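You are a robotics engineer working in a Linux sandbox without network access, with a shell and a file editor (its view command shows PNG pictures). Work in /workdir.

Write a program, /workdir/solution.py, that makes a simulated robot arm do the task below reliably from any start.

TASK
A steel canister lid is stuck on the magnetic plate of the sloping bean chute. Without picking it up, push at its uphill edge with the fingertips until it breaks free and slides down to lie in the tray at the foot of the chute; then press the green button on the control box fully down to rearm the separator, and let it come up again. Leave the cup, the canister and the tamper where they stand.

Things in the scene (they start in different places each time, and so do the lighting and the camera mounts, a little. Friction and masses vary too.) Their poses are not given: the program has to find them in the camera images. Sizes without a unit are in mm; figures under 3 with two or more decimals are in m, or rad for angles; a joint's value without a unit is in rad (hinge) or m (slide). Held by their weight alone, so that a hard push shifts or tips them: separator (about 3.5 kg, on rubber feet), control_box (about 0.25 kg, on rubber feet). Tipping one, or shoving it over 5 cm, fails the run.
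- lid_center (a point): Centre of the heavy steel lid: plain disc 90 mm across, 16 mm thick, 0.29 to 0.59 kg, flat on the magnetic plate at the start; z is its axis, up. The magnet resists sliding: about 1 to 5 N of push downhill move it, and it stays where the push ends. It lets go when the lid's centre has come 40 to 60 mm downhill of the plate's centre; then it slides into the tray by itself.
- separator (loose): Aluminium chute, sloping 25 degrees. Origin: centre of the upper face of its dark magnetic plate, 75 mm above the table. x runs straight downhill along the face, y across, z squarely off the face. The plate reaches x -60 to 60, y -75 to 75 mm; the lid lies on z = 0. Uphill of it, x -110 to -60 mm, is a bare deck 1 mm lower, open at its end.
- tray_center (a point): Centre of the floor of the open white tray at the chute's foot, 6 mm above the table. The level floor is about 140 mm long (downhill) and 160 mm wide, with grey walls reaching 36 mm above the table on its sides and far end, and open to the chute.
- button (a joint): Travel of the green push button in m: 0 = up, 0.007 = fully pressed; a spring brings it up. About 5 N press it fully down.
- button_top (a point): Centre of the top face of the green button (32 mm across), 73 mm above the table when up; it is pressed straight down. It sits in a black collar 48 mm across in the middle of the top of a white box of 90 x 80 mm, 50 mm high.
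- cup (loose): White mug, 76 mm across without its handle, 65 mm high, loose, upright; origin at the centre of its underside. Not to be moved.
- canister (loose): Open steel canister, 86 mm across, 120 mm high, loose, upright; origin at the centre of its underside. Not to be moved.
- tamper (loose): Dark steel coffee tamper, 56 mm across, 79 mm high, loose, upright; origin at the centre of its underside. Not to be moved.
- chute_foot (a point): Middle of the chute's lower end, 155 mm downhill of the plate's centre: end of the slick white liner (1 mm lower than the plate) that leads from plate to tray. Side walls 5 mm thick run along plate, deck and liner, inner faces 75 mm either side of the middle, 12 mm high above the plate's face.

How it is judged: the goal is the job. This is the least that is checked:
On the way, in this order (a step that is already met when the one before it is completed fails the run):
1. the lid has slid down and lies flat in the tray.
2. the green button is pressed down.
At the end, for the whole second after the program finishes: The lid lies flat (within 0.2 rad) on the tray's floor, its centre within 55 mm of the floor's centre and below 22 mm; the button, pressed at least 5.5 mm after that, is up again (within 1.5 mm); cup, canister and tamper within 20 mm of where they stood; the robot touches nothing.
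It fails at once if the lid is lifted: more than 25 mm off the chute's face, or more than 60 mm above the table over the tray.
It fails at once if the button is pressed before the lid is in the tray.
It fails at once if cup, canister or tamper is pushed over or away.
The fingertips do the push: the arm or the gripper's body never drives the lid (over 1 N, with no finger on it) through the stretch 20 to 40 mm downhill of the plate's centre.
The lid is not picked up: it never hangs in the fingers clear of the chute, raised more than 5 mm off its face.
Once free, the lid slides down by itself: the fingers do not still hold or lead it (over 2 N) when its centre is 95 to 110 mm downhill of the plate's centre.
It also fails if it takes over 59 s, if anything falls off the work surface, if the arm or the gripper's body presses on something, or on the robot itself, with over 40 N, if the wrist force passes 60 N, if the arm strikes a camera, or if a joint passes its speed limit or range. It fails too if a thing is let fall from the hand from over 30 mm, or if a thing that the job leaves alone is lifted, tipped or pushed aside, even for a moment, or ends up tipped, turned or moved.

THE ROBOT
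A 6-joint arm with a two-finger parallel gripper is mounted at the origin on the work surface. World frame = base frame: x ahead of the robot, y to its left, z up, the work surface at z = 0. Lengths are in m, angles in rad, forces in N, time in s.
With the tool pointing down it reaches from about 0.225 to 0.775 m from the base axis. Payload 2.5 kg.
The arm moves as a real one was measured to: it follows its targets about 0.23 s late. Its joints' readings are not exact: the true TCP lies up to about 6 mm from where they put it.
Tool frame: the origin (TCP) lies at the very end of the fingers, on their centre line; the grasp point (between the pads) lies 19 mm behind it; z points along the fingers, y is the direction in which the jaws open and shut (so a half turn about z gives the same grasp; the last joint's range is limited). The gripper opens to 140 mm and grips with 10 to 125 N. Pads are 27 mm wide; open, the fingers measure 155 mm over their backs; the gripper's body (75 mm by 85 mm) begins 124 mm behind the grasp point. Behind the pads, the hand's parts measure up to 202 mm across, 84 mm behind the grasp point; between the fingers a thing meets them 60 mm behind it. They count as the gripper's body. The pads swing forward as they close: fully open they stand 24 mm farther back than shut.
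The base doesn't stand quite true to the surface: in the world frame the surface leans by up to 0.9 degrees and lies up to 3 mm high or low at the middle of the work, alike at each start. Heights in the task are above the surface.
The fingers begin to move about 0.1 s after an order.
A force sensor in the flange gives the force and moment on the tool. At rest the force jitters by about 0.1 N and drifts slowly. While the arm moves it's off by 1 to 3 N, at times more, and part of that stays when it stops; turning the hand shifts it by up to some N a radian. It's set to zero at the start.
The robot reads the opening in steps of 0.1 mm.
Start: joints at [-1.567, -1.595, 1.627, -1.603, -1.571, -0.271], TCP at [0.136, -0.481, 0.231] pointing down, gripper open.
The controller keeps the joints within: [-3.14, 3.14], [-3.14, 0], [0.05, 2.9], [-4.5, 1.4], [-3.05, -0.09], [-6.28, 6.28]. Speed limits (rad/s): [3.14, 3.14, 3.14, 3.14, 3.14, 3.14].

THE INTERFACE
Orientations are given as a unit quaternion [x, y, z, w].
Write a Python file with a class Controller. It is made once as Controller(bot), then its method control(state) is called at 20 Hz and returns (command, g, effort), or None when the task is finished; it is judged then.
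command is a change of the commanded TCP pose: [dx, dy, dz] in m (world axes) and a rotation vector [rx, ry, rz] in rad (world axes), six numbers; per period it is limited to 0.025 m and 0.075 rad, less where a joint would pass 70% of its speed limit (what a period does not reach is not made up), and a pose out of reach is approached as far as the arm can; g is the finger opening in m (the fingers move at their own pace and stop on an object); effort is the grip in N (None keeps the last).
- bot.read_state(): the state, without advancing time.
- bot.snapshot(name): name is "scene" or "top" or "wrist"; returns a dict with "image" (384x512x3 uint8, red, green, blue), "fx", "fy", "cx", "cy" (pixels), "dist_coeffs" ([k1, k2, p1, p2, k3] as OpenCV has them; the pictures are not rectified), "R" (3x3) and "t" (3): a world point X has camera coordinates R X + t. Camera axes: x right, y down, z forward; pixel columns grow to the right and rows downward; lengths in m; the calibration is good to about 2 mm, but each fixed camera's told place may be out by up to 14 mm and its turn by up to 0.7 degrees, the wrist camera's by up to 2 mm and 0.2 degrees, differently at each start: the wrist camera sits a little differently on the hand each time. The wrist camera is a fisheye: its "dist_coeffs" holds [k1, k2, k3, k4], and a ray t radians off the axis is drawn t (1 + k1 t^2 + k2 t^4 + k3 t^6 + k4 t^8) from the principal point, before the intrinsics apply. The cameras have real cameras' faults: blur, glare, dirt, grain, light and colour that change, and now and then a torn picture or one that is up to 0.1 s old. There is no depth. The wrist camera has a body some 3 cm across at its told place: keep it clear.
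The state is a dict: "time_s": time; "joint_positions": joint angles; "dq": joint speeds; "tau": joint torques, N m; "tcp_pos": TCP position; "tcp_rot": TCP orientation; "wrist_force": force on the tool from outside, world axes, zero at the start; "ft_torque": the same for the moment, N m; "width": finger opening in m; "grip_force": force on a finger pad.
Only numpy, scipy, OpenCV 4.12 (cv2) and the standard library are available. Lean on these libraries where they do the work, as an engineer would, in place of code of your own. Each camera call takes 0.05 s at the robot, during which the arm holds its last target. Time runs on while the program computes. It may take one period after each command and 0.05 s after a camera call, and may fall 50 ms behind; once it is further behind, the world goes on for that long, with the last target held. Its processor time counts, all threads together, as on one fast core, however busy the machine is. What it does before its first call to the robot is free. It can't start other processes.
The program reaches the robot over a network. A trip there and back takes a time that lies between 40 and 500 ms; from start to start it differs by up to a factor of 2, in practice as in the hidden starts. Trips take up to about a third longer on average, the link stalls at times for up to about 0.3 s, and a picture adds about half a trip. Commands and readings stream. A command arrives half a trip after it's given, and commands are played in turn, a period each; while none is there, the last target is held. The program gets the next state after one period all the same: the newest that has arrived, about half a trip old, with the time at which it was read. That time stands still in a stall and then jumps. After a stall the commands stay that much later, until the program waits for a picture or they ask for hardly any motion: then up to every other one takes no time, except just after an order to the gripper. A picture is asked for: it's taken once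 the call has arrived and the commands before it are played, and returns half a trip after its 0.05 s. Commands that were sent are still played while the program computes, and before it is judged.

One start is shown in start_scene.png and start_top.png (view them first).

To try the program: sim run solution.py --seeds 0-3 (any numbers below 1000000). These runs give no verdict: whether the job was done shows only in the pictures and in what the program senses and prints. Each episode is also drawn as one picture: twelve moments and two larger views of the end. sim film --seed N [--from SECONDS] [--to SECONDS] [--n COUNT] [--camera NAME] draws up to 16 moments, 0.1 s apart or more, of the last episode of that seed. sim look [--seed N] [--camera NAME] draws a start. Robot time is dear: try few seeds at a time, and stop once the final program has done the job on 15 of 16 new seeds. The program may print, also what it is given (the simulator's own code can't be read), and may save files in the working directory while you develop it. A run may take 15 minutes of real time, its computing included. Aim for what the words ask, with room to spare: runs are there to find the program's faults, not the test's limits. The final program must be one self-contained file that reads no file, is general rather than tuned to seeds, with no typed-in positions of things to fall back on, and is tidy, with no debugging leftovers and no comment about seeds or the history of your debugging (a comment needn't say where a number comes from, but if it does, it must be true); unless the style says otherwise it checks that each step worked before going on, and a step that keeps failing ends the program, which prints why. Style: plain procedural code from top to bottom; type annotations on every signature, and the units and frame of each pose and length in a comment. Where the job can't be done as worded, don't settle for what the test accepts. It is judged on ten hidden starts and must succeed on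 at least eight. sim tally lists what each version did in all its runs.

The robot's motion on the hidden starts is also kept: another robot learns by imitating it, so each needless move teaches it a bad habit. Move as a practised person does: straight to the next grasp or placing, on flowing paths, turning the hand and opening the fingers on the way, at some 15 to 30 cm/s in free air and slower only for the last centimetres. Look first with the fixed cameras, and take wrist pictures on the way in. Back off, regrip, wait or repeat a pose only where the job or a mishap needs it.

View /workdir/start_scene.png

View /workdir/start_top.png

```bash
cd /workdir; ls -la; sim --help; sim run --help; sim look --help; sim film --help; nproc; python3 -c "import cv2,scipy,numpy;print(cv2.__version__,scipy.__version__,numpy.__version__)"
```

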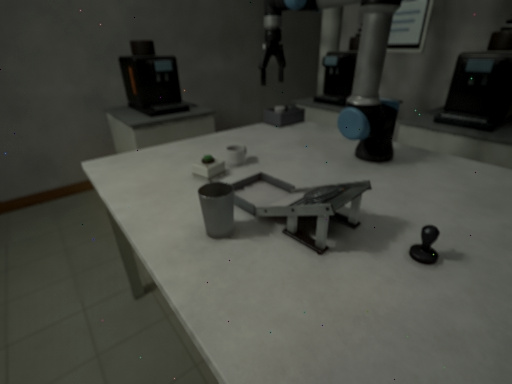

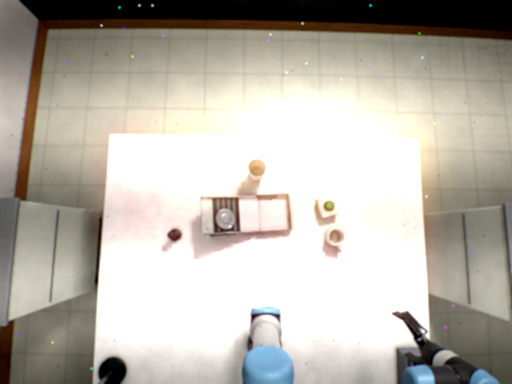

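```text
total 364
drwxr-xr-x  3 agent agent   4096 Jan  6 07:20 .
drwxr-xr-x 23 root  root    4096 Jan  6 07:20 ..
drwxr-xr-x  2 agent agent   4096 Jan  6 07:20 pics
-rw-r--r--  1 agent agent 185296 Jan  1  1970 start_scene.png
-rw-r--r--  1 agent agent 170696 Jan  1  1970 start_top.png
usage: sim [-h] {run,look,film,tally} ...

positional arguments:
  {run,look,film,tally}

options:
  -h, --help            show this help message and exit
usage: sim run [-h] [--seeds SEEDS] [--film] program

positional arguments:
  program

options:
  -h, --help     show this help message and exit
  --seeds SEEDS
  --film
usage: sim look [-h] [--seed SEED] [--camera CAMERA]

options:
  -h, --help       show this help message and exit
  --seed SEED
  --camera CAMERA
usage: sim film [-h] [--seed SEED] [--from START] [--to STOP] [--n N]
                [--camera CAMERA]

options:
  -h, --help       show this help message and exit
  --seed SEED
  --from START
  --to STOP
  --n N
  --camera CAMERA
4
4.12.0 1.16.1 2.3.5
```

```bash
cd /workdir; for s in 1 2 3; do sim look --seed $s; done; sim look --seed 1 --camera wrist; sim look --seed 1 --camera top; ls -la pics; sim tally
```

```text
picture: /workdir/pics/look_1.png
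picture: /workdir/pics/look_2.png
picture: /workdir/pics/look_3.png
picture: /workdir/pics/look_4.png
picture: /workdir/pics/look_5.png
total 1028
drwxr-xr-x 2 agent agent   4096 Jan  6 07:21 .
drwxr-xr-x 3 agent agent   4096 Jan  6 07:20 ..
-rw-r--r-- 1 agent agent 196211 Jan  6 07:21 look_1.png
-rw-r--r-- 1 agent agent 189127 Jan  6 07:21 look_2.png
-rw-r--r-- 1 agent agent 199589 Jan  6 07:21 look_3.png
-rw-r--r-- 1 agent agent 230628 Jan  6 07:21 look_4.png
-rw-r--r-- 1 agent agent 218371 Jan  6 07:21 look_5.png
no runs yet
```

```bash
cd /workdir; python3 -c "
import cv2,numpy as np
ims=[cv2.imread(f'pics/look_{i}.png') for i in range(1,6)]
print([i.shape for i in ims])
ims.append(ims[0]*0)
cv2.imwrite('m.png',np.vstack([np.hstack(ims[:3]),np.hstack(ims[3:])]))"
```

View /workdir/m.png

```text
[(384, 512, 3), (384, 512, 3), (384, 512, 3), (384, 512, 3), (384, 512, 3)]
```

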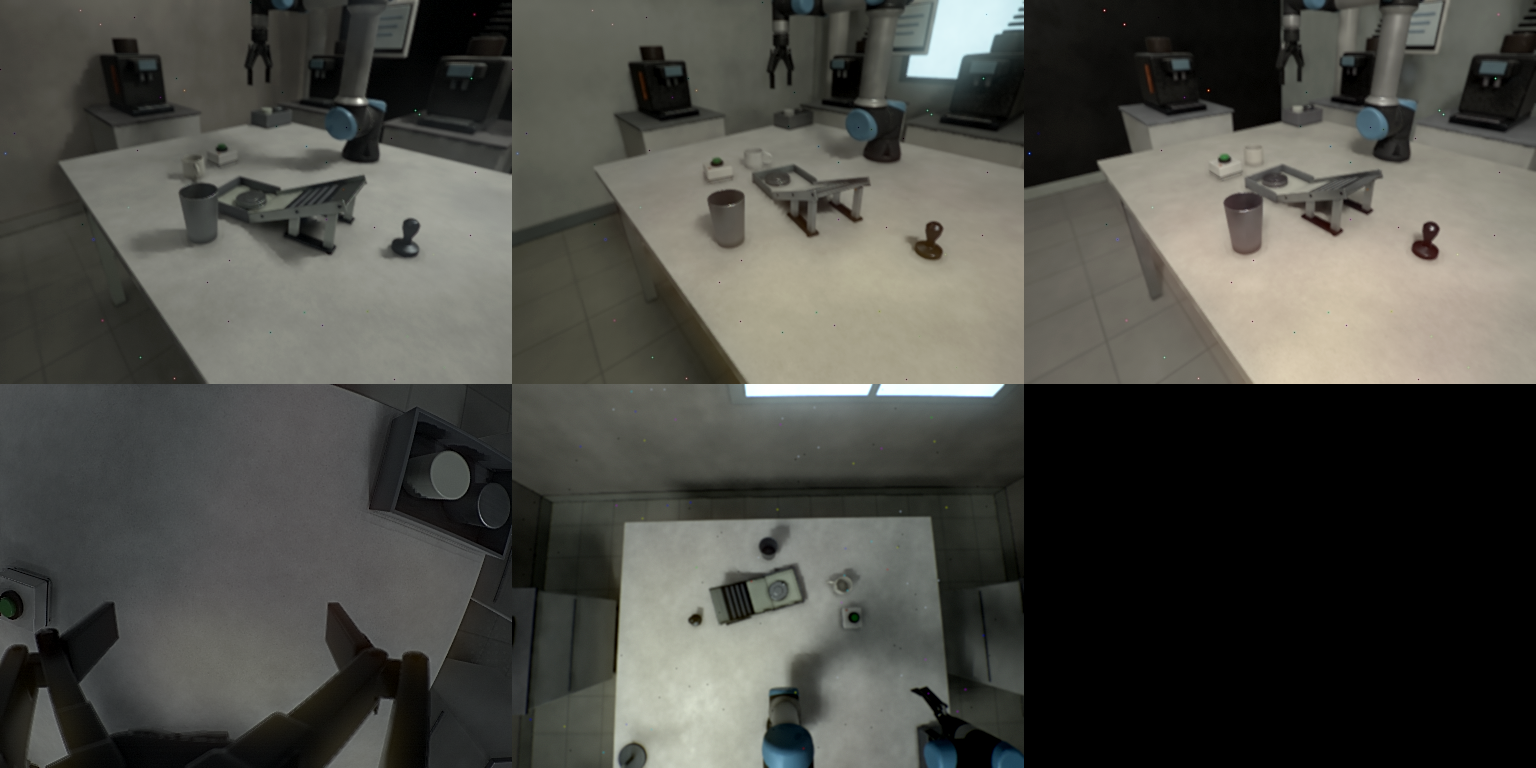

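```bash
cd /workdir; mkdir -p d; cat > cap.py <<'E'
import numpy as np, pickle, time, os
class Controller:
    def __init__(s,bot):
        s.bot=bot; s.n=0
        out={'st':bot.read_state()}
        for c in ['top','scene','wrist']:
            out[c]=bot.snapshot(c); print(c,bot.read_state()['time_s'])
        k=len(os.listdir('/workdir/d'))
        pickle.dump(out,open(f'/workdir/d/cap_{time.time():.3f}.pkl','wb'))
        print(out['st'])
        for c in ['top','scene','wrist']: print(c,{k:v for k,v in out[c].items() if k!='image'})
    def control(s,st):
        return None
E
sim run cap.py --seeds 1-2; ls d pics
```

```text
seed 1: ran (1.73 s)
  peaks (forces smoothed over 0.04 s; joint_speed as a share of its limit): {'wrist_N': 0.02, 'joint_speed': 0.0}
  printed:
    top 0.1083
    scene 0.2583
    wrist 0.4083
    {'time_s': 0.0, 'joint_positions': array([-1.567296, -1.5945  ,  1.6272  , -1.6035  , -1.5708  , -0.271296]), 'dq': array([-0.00017319,  0.00015376, -0.0006035 ,  0.00042113,  0.00065267,
            0.00041496]), 'tau': array([-1.12624492e-01, -2.24495536e+01, -2.37057426e+01, -2.63749316e+00,
            1.32594208e-02,  3.27233432e-03]), 'tcp_pos': array([ 0.13568409, -0.48124659,  0.23119886]), 'tcp_rot': array([ 7.97292578e-01, -6.03593029e-01, -3.46741040e-07,  2.57409955e-06]), 'wrist_force': array([0., 0., 0.]), 'ft_torque': array([0.01365774, 0.00910464, 0.00514639]), 'grip_force': 0.0, 'width': 0.139996}
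    top {'fx': 267.8857142857143, 'fy': 267.8857142857143, 'cx': 258.7, 'cy': 198.81428571428572, 'dist_coeffs': array([-0.0303,  0.    ,  0.    ,  0.    ,  0.    ]), 'R': array([[-0.01975864, -0.9996641 , -0.01677161],
           [-0.99123141,  0.02177855, -0.13033027],
           [ 0.13065176,  0.01404939, -0.99132877]]), 't': array([0.07265286, 0.61709383, 1.15997913])}
    scene {'fx': 281.38666666666666, 'fy': 281.38666666666666, 'cx': 259.21200000000005, 'cy': 188.0546666666667, 'dist_coeffs': array([0., 0., 0., 0., 0.]), 'R': array([[-0.75030622,  0.66093762,  0.01421394],
           [ 0.28852185,  0.34672789, -0.89248804],
           [-0.5948073 , -0.6655383 , -0.45084704]]), 't': array([ 0.42195535, -0.14247305,  1.16152741])}
    wrist {'fx': 335.44000000000005, 'fy': 335.20000000000005, 'cx': 255.5, 'cy': 191.5, 'dist_coeffs': array([-0.012,  0.   ,  0.   ,  0.   ]), 'R': array([[-9.62069428e-01, -2.72804719e-01,  4.37417695e-05],
           [-2.65302330e-01,  9.35648923e-01,  2.32756882e-01],
           [-6.35381028e-02,  2.23916676e-01, -9.72534951e-01]]), 't': array([-0.02437036,  0.45668145,  0.57771031])}
seed 2: ran (1.67 s)
  peaks (forces smoothed over 0.04 s; joint_speed as a share of its limit): {'wrist_N': 0.02, 'joint_speed': 0.0}
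  printed:
    top 0.1
    scene 0.2167
    wrist 0.3417
    {'time_s': 0.0, 'joint_positions': array([-1.567296, -1.5945  ,  1.6272  , -1.6035  , -1.5708  , -0.271296]), 'dq': array([-0.00024992, -0.0002304 ,  0.00031322,  0.00066875,  0.00035453,
           -0.00057436]), 'tau': array([-1.13380880e-01, -2.24526800e+01, -2.37076367e+01, -2.63809058e+00,
            9.66193481e-03, -2.58539194e-03]), 'tcp_pos': array([ 0.13568409, -0.48124659,  0.23119886]), 'tcp_rot': array([ 7.97292578e-01, -6.03593029e-01, -3.46741040e-07,  2.57409955e-06]), 'wrist_force': array([0., 0., 0.]), 'ft_torque': array([-0.00020966,  0.00198417,  0.00149625]), 'grip_force': 0.0, 'width': 0.139996}
    top {'fx': 267.8857142857143, 'fy': 267.8857142857143, 'cx': 258.7, 'cy': 198.81428571428572, 'dist_coeffs': array([-0.0303,  0.    ,  0.    ,  0.    ,  0.    ]), 'R': array([[ 0.01322636, -0.99977677,  0.01647649],
           [-0.99150743, -0.01524544, -0.12915334],
           [ 0.1293757 , -0.01462833, -0.99148774]]), 't': array([0.02901587, 0.63770723, 1.17401378])}
    scene {'fx': 281.38666666666666, 'fy': 281.38666666666666, 'cx': 259.21200000000005, 'cy': 188.0546666666667, 'dist_coeffs': array([0., 0., 0., 0., 0.]), 'R': array([[-0.76947652,  0.63852866, -0.01367634],
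           [ 0.30117287,  0.34388696, -0.88940242],
           [-0.56320582, -0.68849322, -0.45692045]]), 't': array([ 0.45344192, -0.14793766,  1.18185737])}
    wrist {'fx': 335.44000000000005, 'fy': 335.20000000000005, 'cx': 255.5, 'cy': 191.5, 'dist_coeffs': array([-0.012,  0.   ,  0.   ,  0.   ]), 'R': array([[-9.62069446e-01, -2.72804655e-01,  4.37200170e-05],
           [-2.65302276e-01,  9.35648950e-01,  2.32756836e-01],
           [-6.35380550e-02,  2.23916641e-01, -9.72534963e-01]]), 't': array([-0.02436945,  0.45668355,  0.57770881])}
2 run
d:
cap_1799220093.372.pkl
cap_1799220093.439.pkl

pics:
look_1.png
look_2.png
look_3.png
look_4.png
look_5.png
```

```bash
cd /workdir; python3 -c "
import cv2,numpy as np,pickle,glob
rows=[]
for f in sorted(glob.glob('d/cap*')):
    o=pickle.load(open(f,'rb'))
    rows.append(np.hstack([o[c]['image'][...,::-1] for c in ['top','scene','wrist']]))
cv2.imwrite('m.png',np.vstack(rows))"; sim film --seed 1 --n 4; ls pics
```

View /workdir/m.png

```text
picture: /workdir/pics/part_0_1.png
look_1.png
look_2.png
look_3.png
look_4.png
look_5.png
part_0_1.png
```

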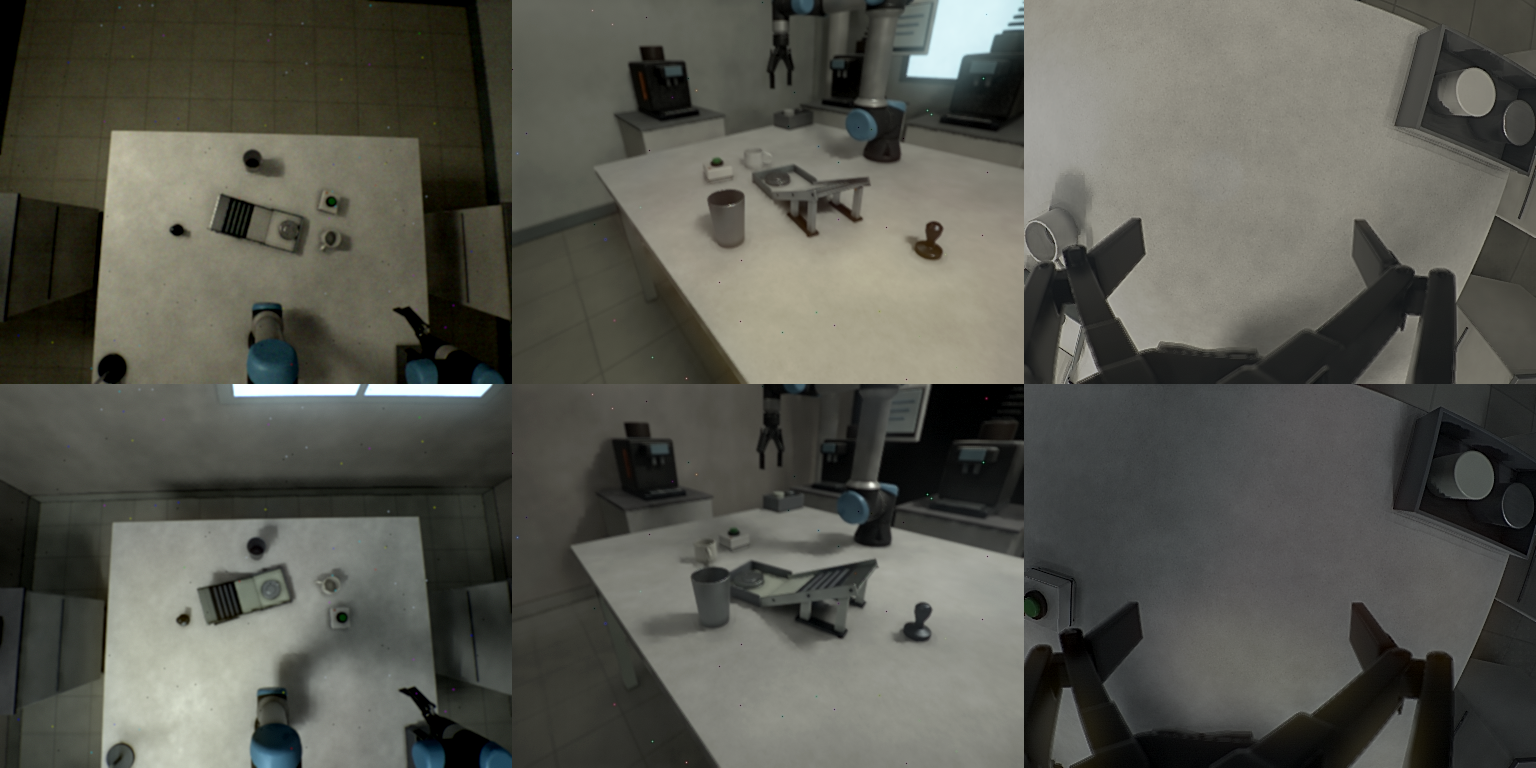

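```bash
cd /workdir; rm pics/look*; for s in 0 1 2 3 4 5 6 7 8 9 10 11; do sim look --seed $s --camera top; done; python3 -c "
import cv2,numpy as np,glob,os
fs=sorted(glob.glob('pics/look*'),key=os.path.getmtime)
ims=[cv2.resize(cv2.imread(f)[120:290,140:380],None,fx=2,fy=2,interpolation=cv2.INTER_CUBIC) for f in fs]
cv2.imwrite('m.png',np.vstack([np.hstack(ims[i:i+4]) for i in (0,4,8)]))"
```

View /workdir/m.png

View /workdir/pics/part_0_1.png

```text
picture: /workdir/pics/look_6.png
picture: /workdir/pics/look_7.png
picture: /workdir/pics/look_8.png
picture: /workdir/pics/look_9.png
picture: /workdir/pics/look_10.png
picture: /workdir/pics/look_11.png
picture: /workdir/pics/look_12.png
picture: /workdir/pics/look_13.png
picture: /workdir/pics/look_14.png
picture: /workdir/pics/look_15.png
picture: /workdir/pics/look_16.png
picture: /workdir/pics/look_17.png
```

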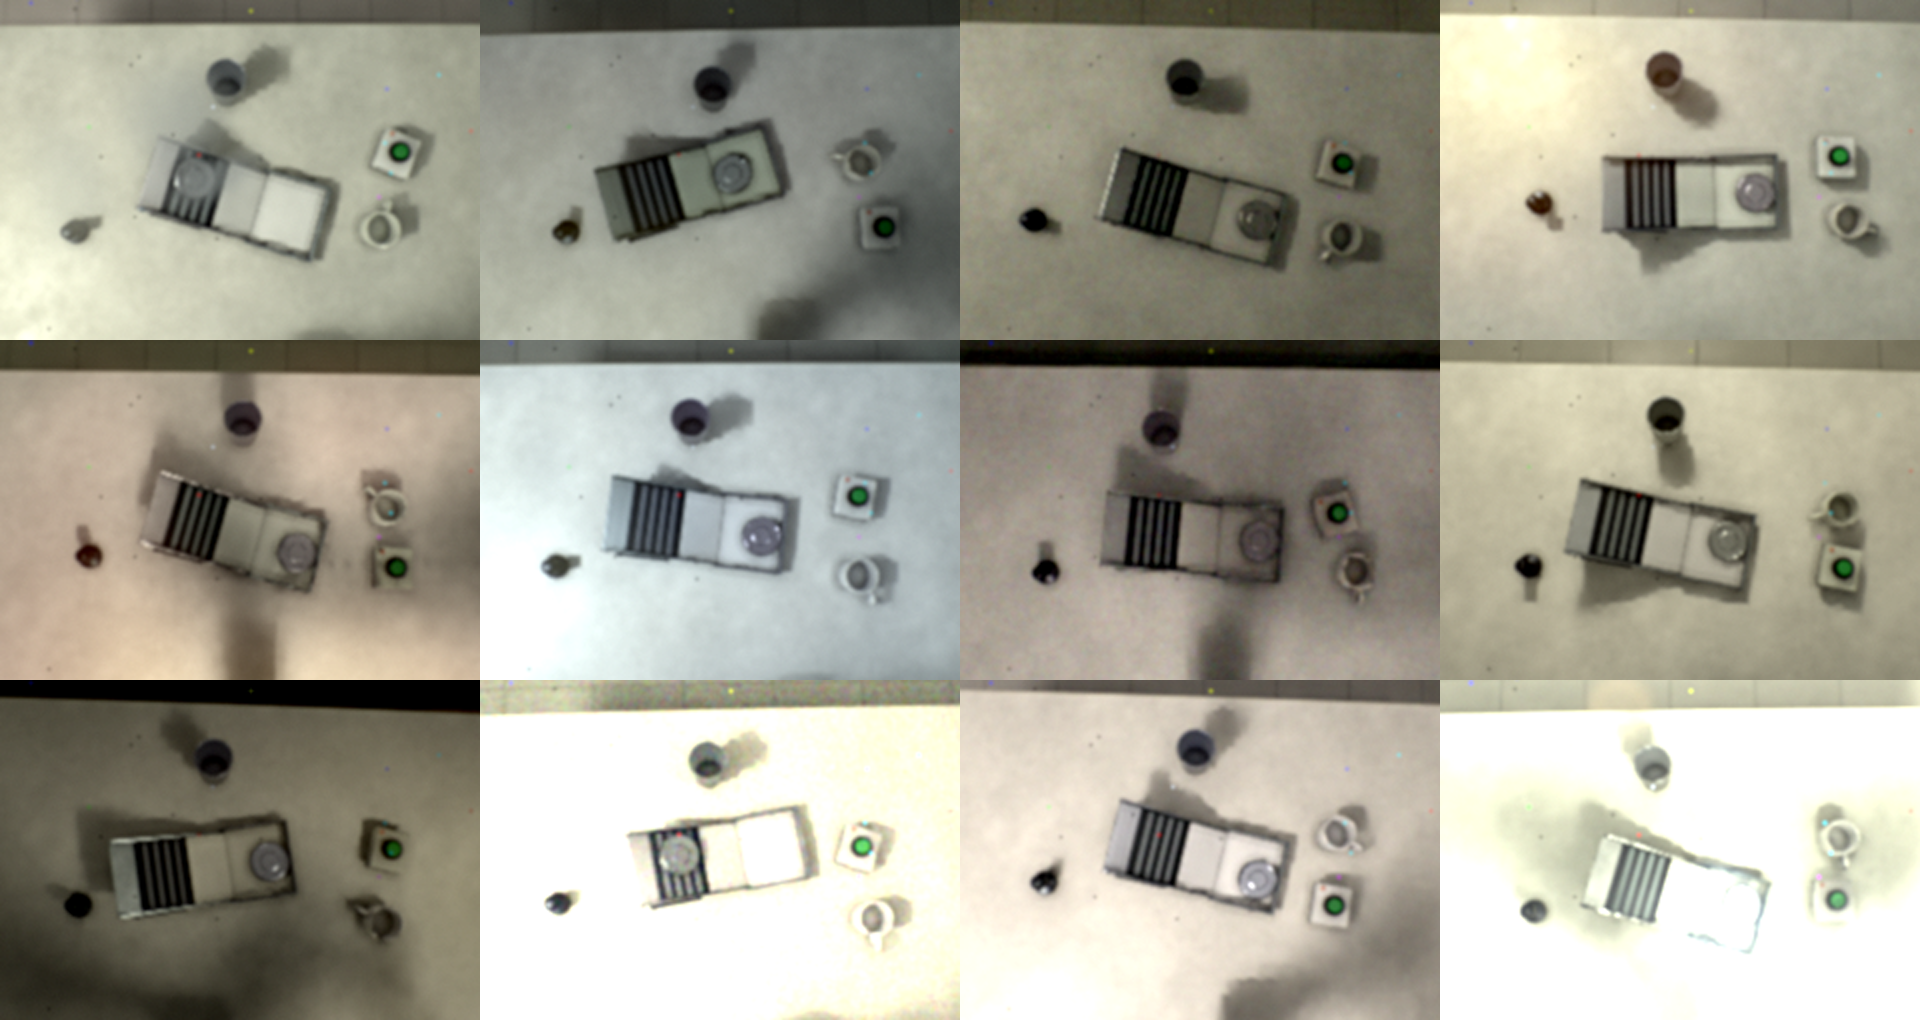

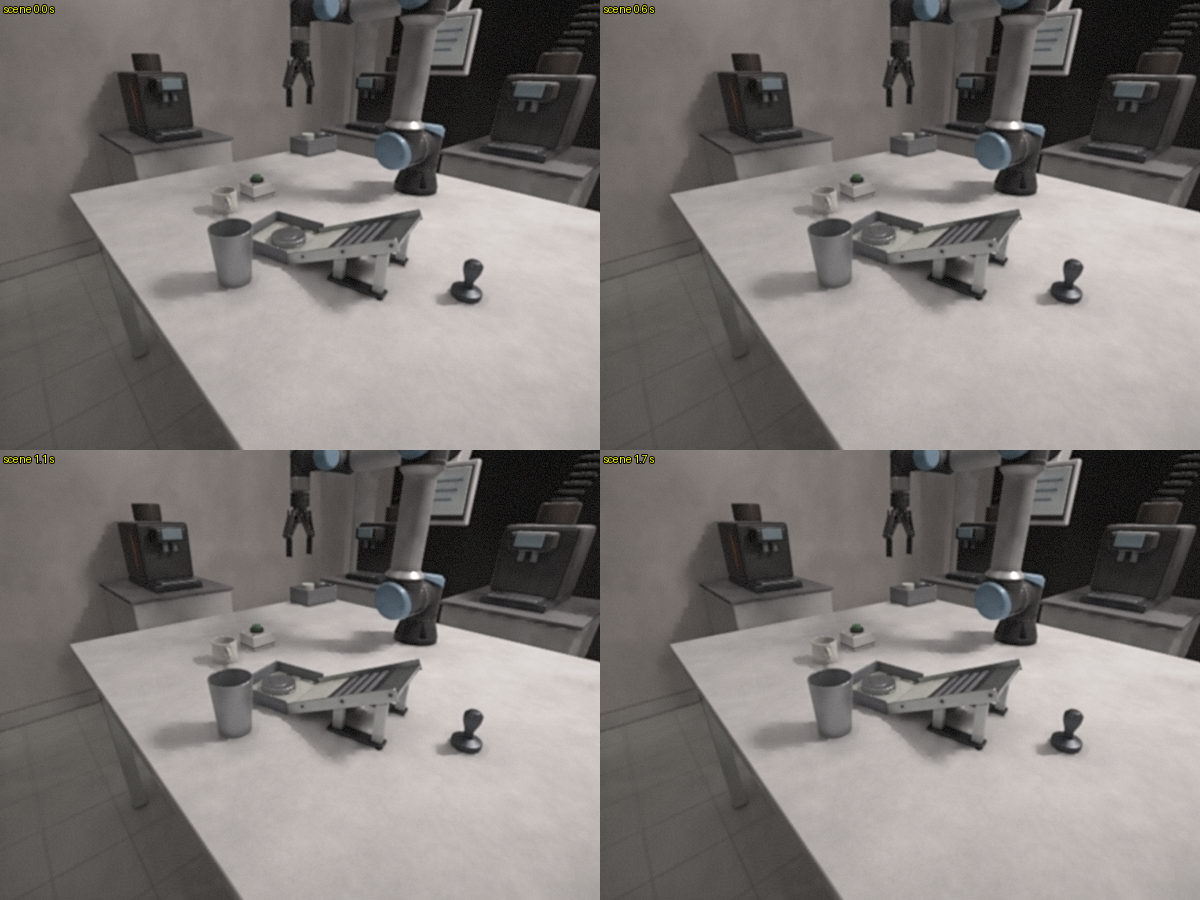

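```bash
cd /workdir; mkdir -p looks; rm pics/look*; time for s in $(seq 12 91); do f=$(sim look --seed $s --camera top | awk '{print $2}'); mv $f looks/top_$s.png; done; cat > sheet.py <<'E'
import cv2,numpy as np,sys
a,b=int(sys.argv[1]),int(sys.argv[2])
ims=[]
for s in range(a,b+1):
    i=cv2.imread(f'looks/top_{s}.png')[130:280,150:374].copy()
    cv2.putText(i,str(s),(2,14),0,.5,(0,0,255),1); ims.append(i)
while len(ims)%8: ims.append(ims[0]*0)
cv2.imwrite('m.png',np.vstack([np.hstack(ims[i:i+8]) for i in range(0,len(ims),8)]))
E
python3 sheet.py 12 91
```

View /workdir/m.png

```text

real	1m50.494s
user	0m2.301s
sys	0m0.541s
```

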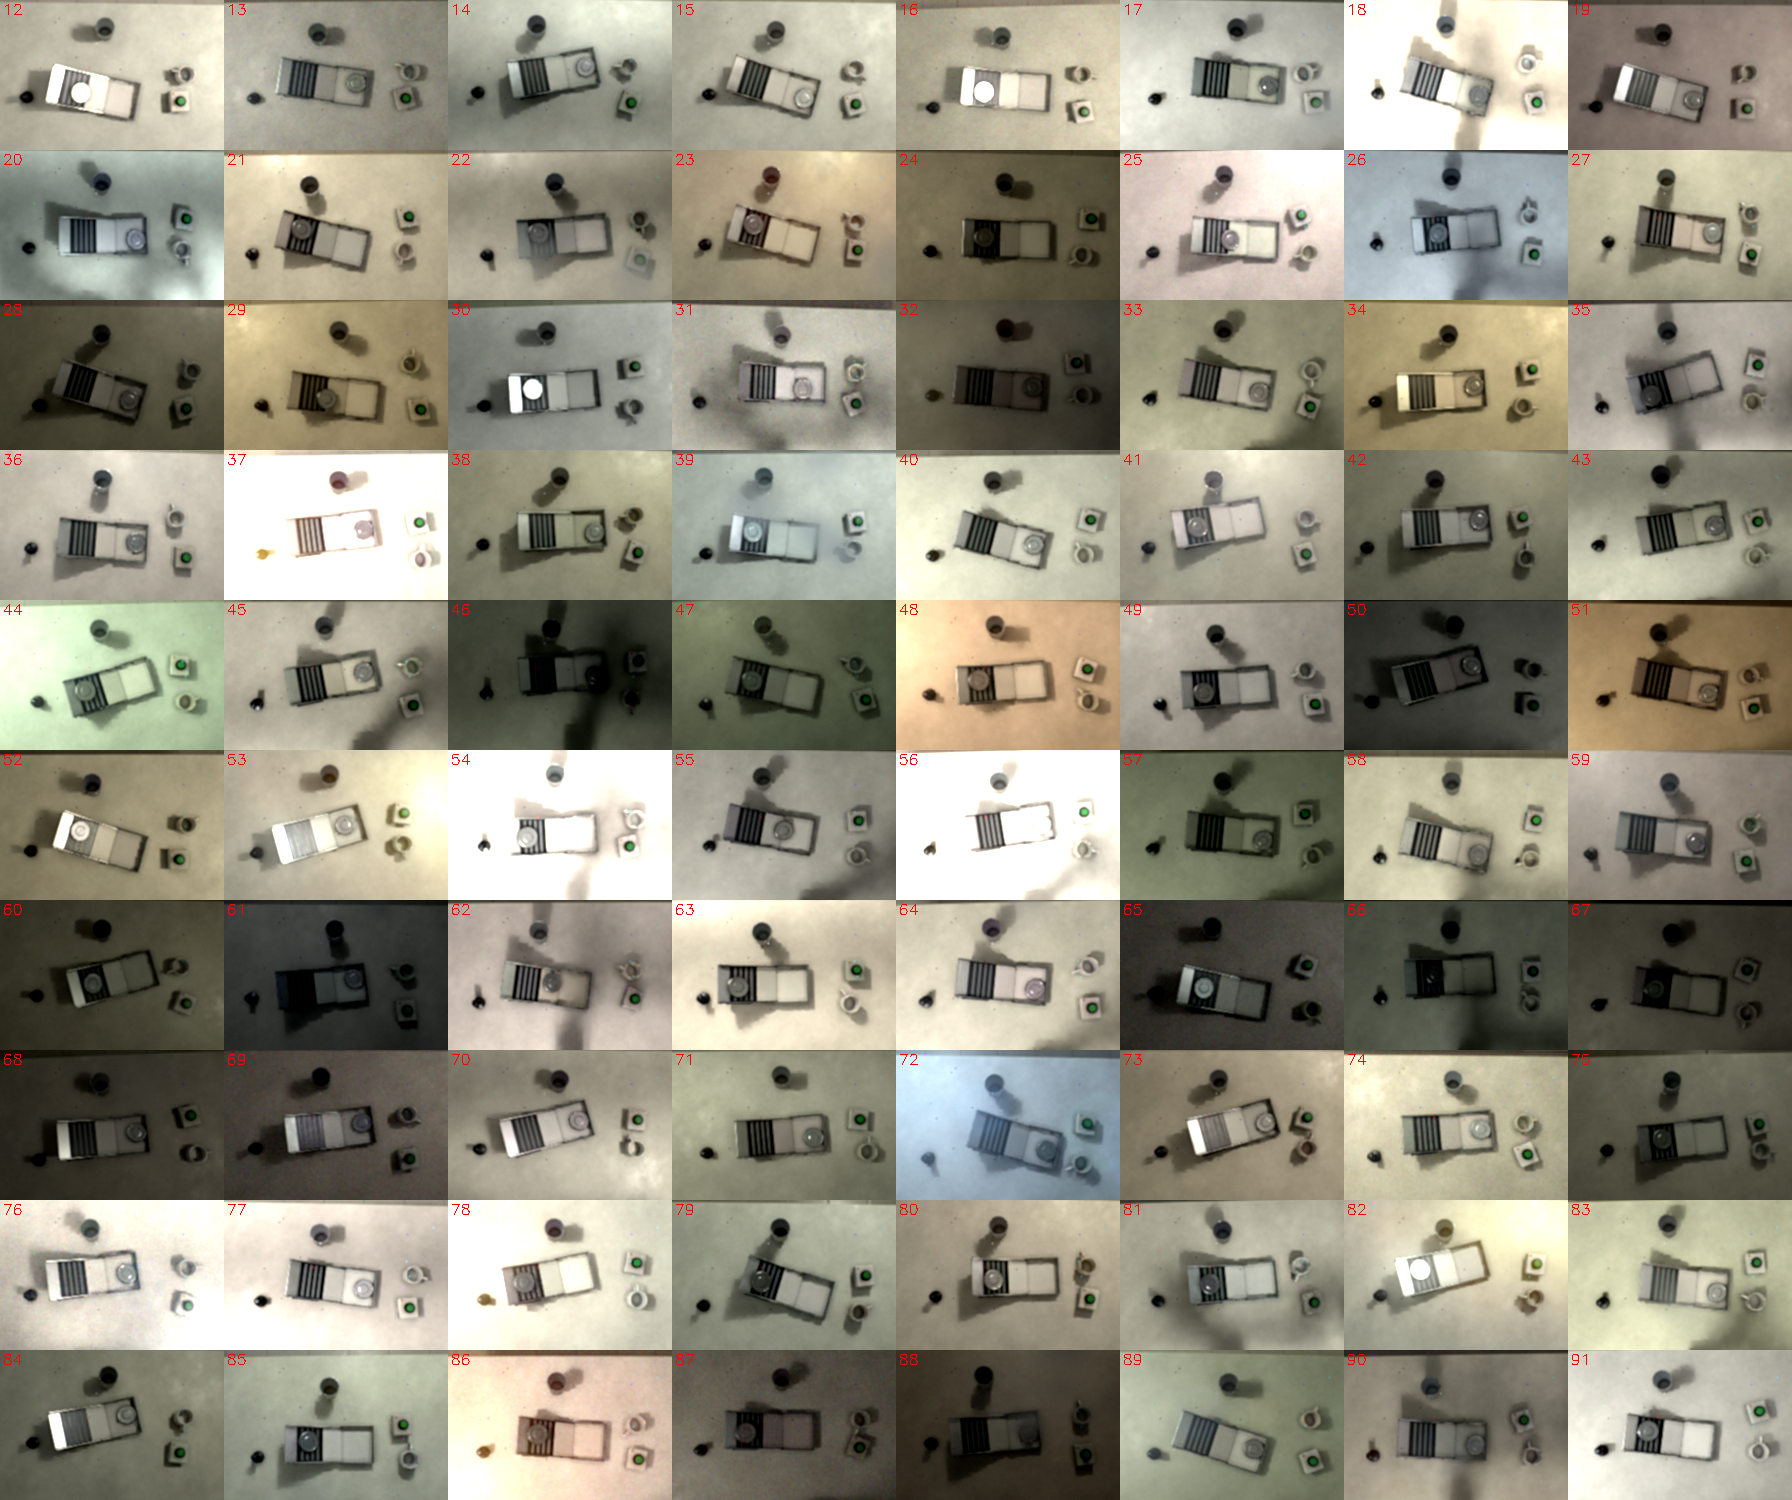

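```bash
cd /workdir; cat > cap2.py <<'E'
import numpy as np, pickle, time, os
from scipy.spatial.transform import Rotation as Ro
def tool(yaw,tilt):
    d=np.array([np.cos(yaw),np.sin(yaw),0]); up=np.array([0,0,1.])
    x=d*np.cos(tilt)-up*np.sin(tilt); z=-(up*np.cos(tilt)+d*np.sin(tilt))
    return Ro.from_matrix(np.c_[x,np.cross(z,x),z])
class Controller:
    def __init__(s,bot):
        s.bot=bot; s.g=s.run(); s.out={'pics':[],'log':[]}
    def run(s):
        st=s.bot.read_state(); p=st['tcp_pos'].copy(); r=Ro.from_quat(st['tcp_rot'])
        print(r.as_matrix())
        for c in ['top','scene']: s.out[c]=s.bot.snapshot(c)
        for P,R,T,g in [((.48,-.2,.22),tool(-np.pi/2,0),2.2,0),((.5,.08,.24),tool(-np.pi/2,0),1.5,.03),((.5,.16,.2),tool(-np.pi/2,.436),1.2,.03)]:
            P=np.array(P); n=int(T*20); rv=(R*r.inv()).as_rotvec(); l=0
            for i in range(1,n+1):
                u=i/n; u=u*u*(3-2*u)
                s.out['log'].append((s.st,p+(P-p)*u))
                yield np.r_[(P-p)*(u-l),rv*(u-l)],g,20; l=u
            p=P;r=R
            for i in range(10):
                s.out['log'].append((s.st,p)); yield np.zeros(6),g,20
            s.out['pics'].append(s.bot.snapshot('wrist')); print(s.st['tcp_pos'],s.st['wrist_force'],s.st['joint_positions'])
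        pickle.dump(s.out,open(f'/workdir/d/w_{time.time():.3f}.pkl','wb'))
    def control(s,st):
        s.st=st
        return next(s.g,None)
E
sim run cap2.py --seeds 0; sim run cap2.py --seeds 3;  python3 -c "
import cv2,numpy as np,pickle,glob
rows=[]
for f in sorted(glob.glob('d/w_*')):
    o=pickle.load(open(f,'rb'))
    rows.append(np.hstack([cv2.resize(p['image'][...,::-1],None,fx=1.3,fy=1.3) for p in o['pics']]))
cv2.imwrite('m.png',np.vstack(rows))"
```

View /workdir/m.png

```text
seed 0: ran (8.47 s)
  peaks (forces smoothed over 0.04 s; joint_speed as a share of its limit): {'wrist_N': 0.76, 'joint_speed': 0.27}
  printed:
    [[ 2.71350911e-01 -9.62480484e-01 -3.70222928e-06]
     [-9.62480484e-01 -2.71350911e-01  8.31393092e-06]
     [-9.00659955e-06  1.30733070e-06 -1.00000000e+00]]
    [ 0.47956357 -0.20038309  0.22001296] [ 1.21214228 -0.63064178  0.20141313] [-0.656556 -1.54512   1.606332 -1.632    -1.5708    0.913776]
    [0.49997814 0.07924921 0.23994957] [ 0.92448942 -0.96732042 -0.39159909] [-0.1107   -1.579776  1.590408 -1.581432 -1.5708    1.459992]
    [0.49998169 0.1596594  0.20012031] [ 1.25321401 -0.90203769  2.52506256] [-0.241164 -1.580256  1.746528 -1.62666  -1.150044  1.306032]
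seed 0 drawn, picture: /workdir/pics/film_3_0.png
1 run
seed 3: ran (8.49 s)
  peaks (forces smoothed over 0.04 s; joint_speed as a share of its limit): {'wrist_N': 0.76, 'joint_speed': 0.27}
  printed:
    [[ 2.71350911e-01 -9.62480484e-01  8.33960128e-06]
     [-9.62480484e-01 -2.71350911e-01 -3.64403616e-06]
     [ 5.77027209e-06 -7.03789095e-06 -1.00000000e+00]]
    [ 0.47954426 -0.20038582  0.22001082] [-0.1038168  -0.97244935 -0.30016127] [-0.656592 -1.545144  1.606356 -1.631976 -1.570788  0.913752]
    [0.49996891 0.07925854 0.23994948] [ 0.26906478 -0.90202429 -0.37062674] [-0.1107   -1.5798    1.590432 -1.581432 -1.570776  1.45998 ]
    [0.49997521 0.15965934 0.20011652] [ 0.13221389 -1.05393216  0.16912463] [-0.241176 -1.580268  1.746552 -1.62666  -1.150032  1.306044]
seed 3 drawn, picture: /workdir/pics/film_4_3.png
1 run
```

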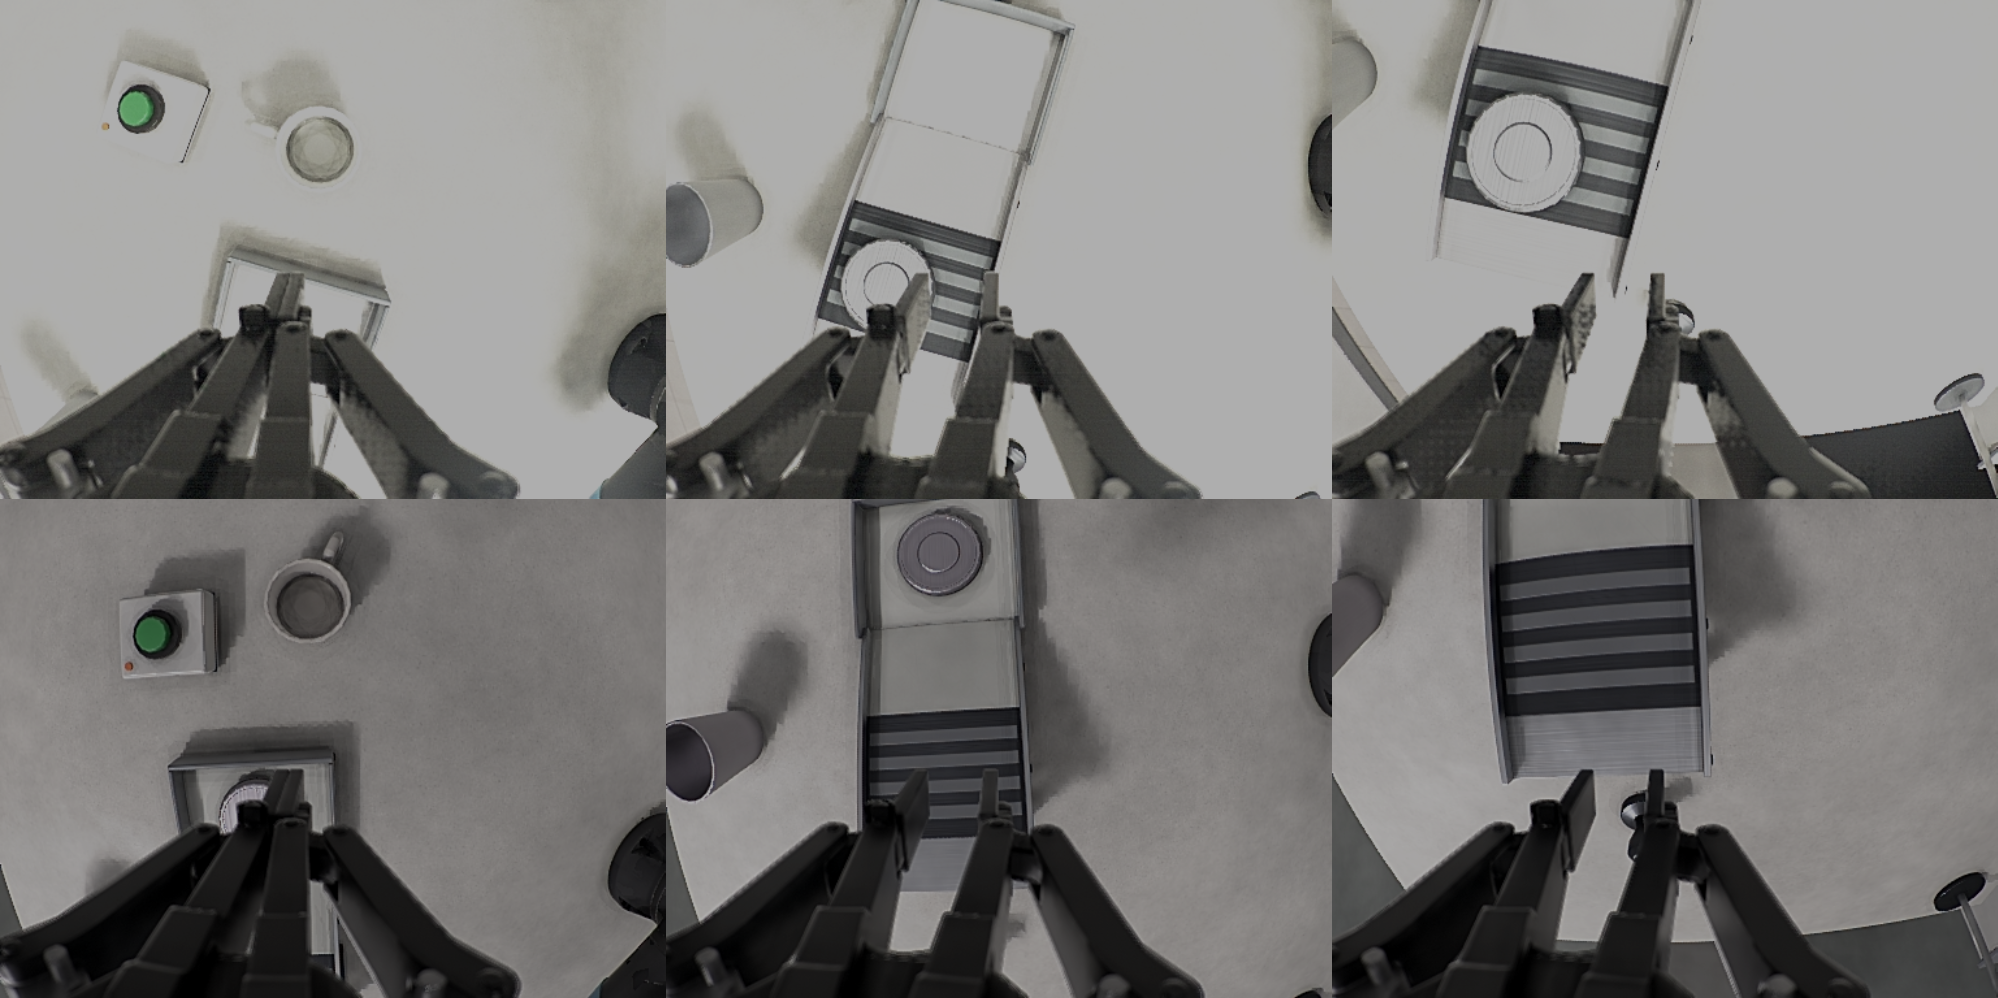

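```bash
cd /workdir; cat > geo.py <<'E'
import cv2,numpy as np,pickle,glob
from scipy.optimize import least_squares
def proj(s,X):
    c=X@s['R'].T+s['t']; d=s['dist_coeffs']
    r=np.hypot(c[...,0],c[...,1]); t=np.arctan2(r,c[...,2]); k=t*(1+d[0]*t*t)/r
    return np.stack([s['fx']*k*c[...,0]+s['cx'],s['fy']*k*c[...,1]+s['cy']],-1)
a=np.radians(25)
def W(p,P,level=False):
    c,s=np.cos(p[3]),np.sin(p[3]); Rz=np.array([[c,-s,0],[s,c,0],[0,0,1]])
    Ry=np.array([[np.cos(a),0,np.sin(a)],[0,1,0],[-np.sin(a),0,np.cos(a)]])
    if level: return P@Rz.T+p[:3]-[0,0,.075]
    return P@(Rz@Ry).T+p[:3]
fs=sorted(glob.glob('d/w_*'))
C=np.array([[.06,.075,0],[.06,-.075,0],[-.06,-.075,0],[-.06,.075,0]])
px=[[(1479,46),(1666,87),(1630,238),(1447,198)],[(1497,565-499),(1693,546-499),(1700,707-499),(1507,716-499)]]
rows=[]
for f,q in zip(fs,px):
    o=pickle.load(open(f,'rb')); q=(np.array(q)-[1332,0]+.5)/1.3-.5
    r=least_squares(lambda p:(proj(o['pics'][2],W(p,C))-q).ravel(),[.5,.1,.075,-1.57]); print(r.x,r.fun.round(1)); p=r.x
    ims=[]
    y,x=np.mgrid[.1:-.1:-.0005,-.13:.17:.0005]
    m=proj(o['pics'][2],W(p,np.stack([x,y,0*x],-1))).astype('f4'); ims.append(cv2.remap(o['pics'][2]['image'],m,None,1))
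    g=ims[0].mean(2)[250:330].mean(0); d=np.gradient(g); print([round(-130+i*.5,1) for i in range(1,len(d)-1) if abs(d[i])>2.2 and abs(d[i])>=max(abs(d[i-1]),abs(d[i+1]))])
    m=proj(o['pics'][1],W(p,np.stack([x,y,0*x],-1))).astype('f4'); ims.append(cv2.remap(o['pics'][1]['image'],m,None,1))
    y,x=np.mgrid[.1:-.1:-.0005,.11:.31:.0005]
    for k in (1,0):
      m=proj(o['pics'][k],W(p,np.stack([x,y,0*x+(.006 if k else .036)],-1),True)).astype('f4'); ims.append(cv2.remap(o['pics'][k]['image'],m,None,1))
    rows.append(np.hstack(ims))
    print(-o['pics'][2]['R'].T@o['pics'][2]['t'])
cv2.imwrite('m.png',cv2.convertScaleAbs(np.vstack(rows)[...,::-1],alpha=1.4))
o=pickle.load(open(fs[0],'rb'))
for st,c in o['log'][::4]: print(round(st['time_s'],3),(st['tcp_pos']*1e3).round(1),(c*1e3).round(1),st['wrist_force'].round(1),round(st['width'],4))
E
python3 geo.py
```

View /workdir/m.png

```text
[ 0.56108945  0.12376965  0.0753419  -1.84467139] [-0.2  1.1  1.1 -0.4 -0.6 -0.2 -0.3 -0.5]
[-127.0, -120.0, -95.0, -60.5, -58.0, -54.5, -52.0, -45.5, -42.5, -41.0, -32.5, -30.5, -28.5, -20.5, -18.0, -16.5, -8.5, -6.5, -4.5, 6.0, 8.0, 16.0, 18.0, 21.5, 25.0, 26.5, 28.0, 30.5, 32.0, 42.5, 44.5, 46.5, 49.5, 51.0, 57.0, 60.5, 120.5, 126.0, 127.5]
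[ 0.47652529 -0.00604139  0.37038549]
[ 0.52775879  0.11855357  0.07446558 -1.51943544] [ 0.2 -0.1  0.   0.  -0.1 -0.2 -0.2  0.3]
[-125.0, -123.0, -121.5, -114.5, -110.5, -108.0, -106.5, -105.0, -103.0, -100.5, -99.0, -96.0, -94.5, -78.0, -76.5, -65.0, -62.0, -60.0, -57.5, -41.5, -40.0, -29.5, -17.0, -15.5, -5.0, 7.0, 8.5, 19.0, 31.0, 33.0, 43.5, 59.0, 62.0, 63.5, 99.5]
[ 0.47651767 -0.00604817  0.37047184]
0.0 [ 135.7 -481.2  231.2] [ 136.2 -480.8  231.2] [0. 0. 0.] 0.14
0.467 [ 135.8 -481.2  231.2] [ 148.  -471.2  230.8] [-0.3 -0.2 -0.3] 0.134
0.667 [ 140.6 -477.2  231. ] [ 173.  -450.8  230. ] [-0.9 -0.3  0. ] 0.0843
0.867 [ 157.  -464.1  230.5] [ 208.1 -422.1  228.8] [-0.9 -1.1 -0.5] 0.0343
1.067 [ 185.1 -441.7  229.6] [ 250.2 -387.7  227.5] [-0.7  0.3  0.1] 0.0
1.267 [ 222.2 -412.   228.5] [ 296.1 -350.2  226. ] [-0.5 -0.3 -0.2] 0.0
1.467 [ 265.3 -377.5  227.1] [ 342.8 -312.   224.5] [ 0.2 -0.5 -0.1] 0.0
1.667 [ 311.  -340.3  225.6] [ 387.2 -275.8  223. ] [ 0.8 -0.7 -0.1] 0.0
1.867 [ 356.5 -303.1  224.1] [ 426.2 -243.9  221.7] [ 1.1 -0.5 -0.1] 0.0
2.067 [ 398.7 -268.4  222.8] [ 456.6 -219.1  220.8] [ 1.1 -1.  -0.6] 0.0
2.267 [ 434.5 -238.6  221.6] [ 475.4 -203.7  220.1] [ 1.  -0.1  0.5] 0.0
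2.467 [ 460.5 -216.7  220.7] [ 480. -200.  220.] [ 1.5 -0.1 -0.1] 0.0
2.667 [ 474.8 -204.5  220.2] [ 480. -200.  220.] [ 1.5 -0.4 -0.2] 0.0
2.867 [ 479.  -200.9  220. ] [ 480. -200.  220.] [ 1.  -0.9 -0. ] 0.0
3.225 [ 480.  -200.1  220. ] [ 480.6 -192.2  220.6] [ 1.5 -0.9 -0.2] 0.0
3.425 [ 480.2 -197.7  220.1] [ 482.8 -161.4  222.8] [ 1.2 -1.6 -0.2] 0.0289
3.625 [ 481.5 -180.7  221.3] [ 486.1 -114.7  226.1] [ 1.1 -2.  -1. ] 0.03
3.825 [ 484.5 -145.5  223.9] [490. -60. 230.] [ 2.  -1.6 -0.1] 0.03
4.025 [488.4 -97.4 227.4] [493.9  -5.3 233.9] [ 1.1 -0.4 -0.1] 0.03
4.225 [492.4 -44.3 231.2] [497.2  41.4 237.2] [ 1.8 -1.8  0.2] 0.03
4.425 [495.9   6.  234.8] [499.4  72.2 239.4] [ 1.  -0.6 -0.3] 0.03
4.625 [498.5  47.3 237.7] [500.  80. 240.] [ 1.8 -0.8 -0.2] 0.03
4.825 [499.7  71.2 239.4] [500.  80. 240.] [ 1.5 -0.3 -0.6] 0.03
5.025 [499.9  78.3 239.9] [500.  80. 240.] [ 1.3 -0.7 -0.5] 0.03
5.383 [500.   79.9 240. ] [500.   83.4 238.3] [ 1.6 -1.  -0.1] 0.03
5.583 [500.   81.1 239.5] [500.   96.4 231.8] [ 1.3 -1.   0.1] 0.03
5.783 [499.9  88.4 235.7] [500.  115.  222.5] [ 1.6 -1.4  0.8] 0.03
5.983 [499.8 102.3 228.5] [500.  134.7 212.7] [ 1.7 -0.5  1.5] 0.03
6.183 [499.7 120.5 219.1] [500.  151.  204.5] [ 1.3 -1.   2. ] 0.03
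6.383 [499.7 138.7 210. ] [500.  159.6 200.2] [ 1.5 -1.2  1.8] 0.03
6.583 [499.8 152.4 203.3] [500. 160. 200.] [ 1.2 -1.2  2. ] 0.03
6.783 [499.9 158.2 200.7] [500. 160. 200.] [ 1.1 -1.   2.2] 0.03
```

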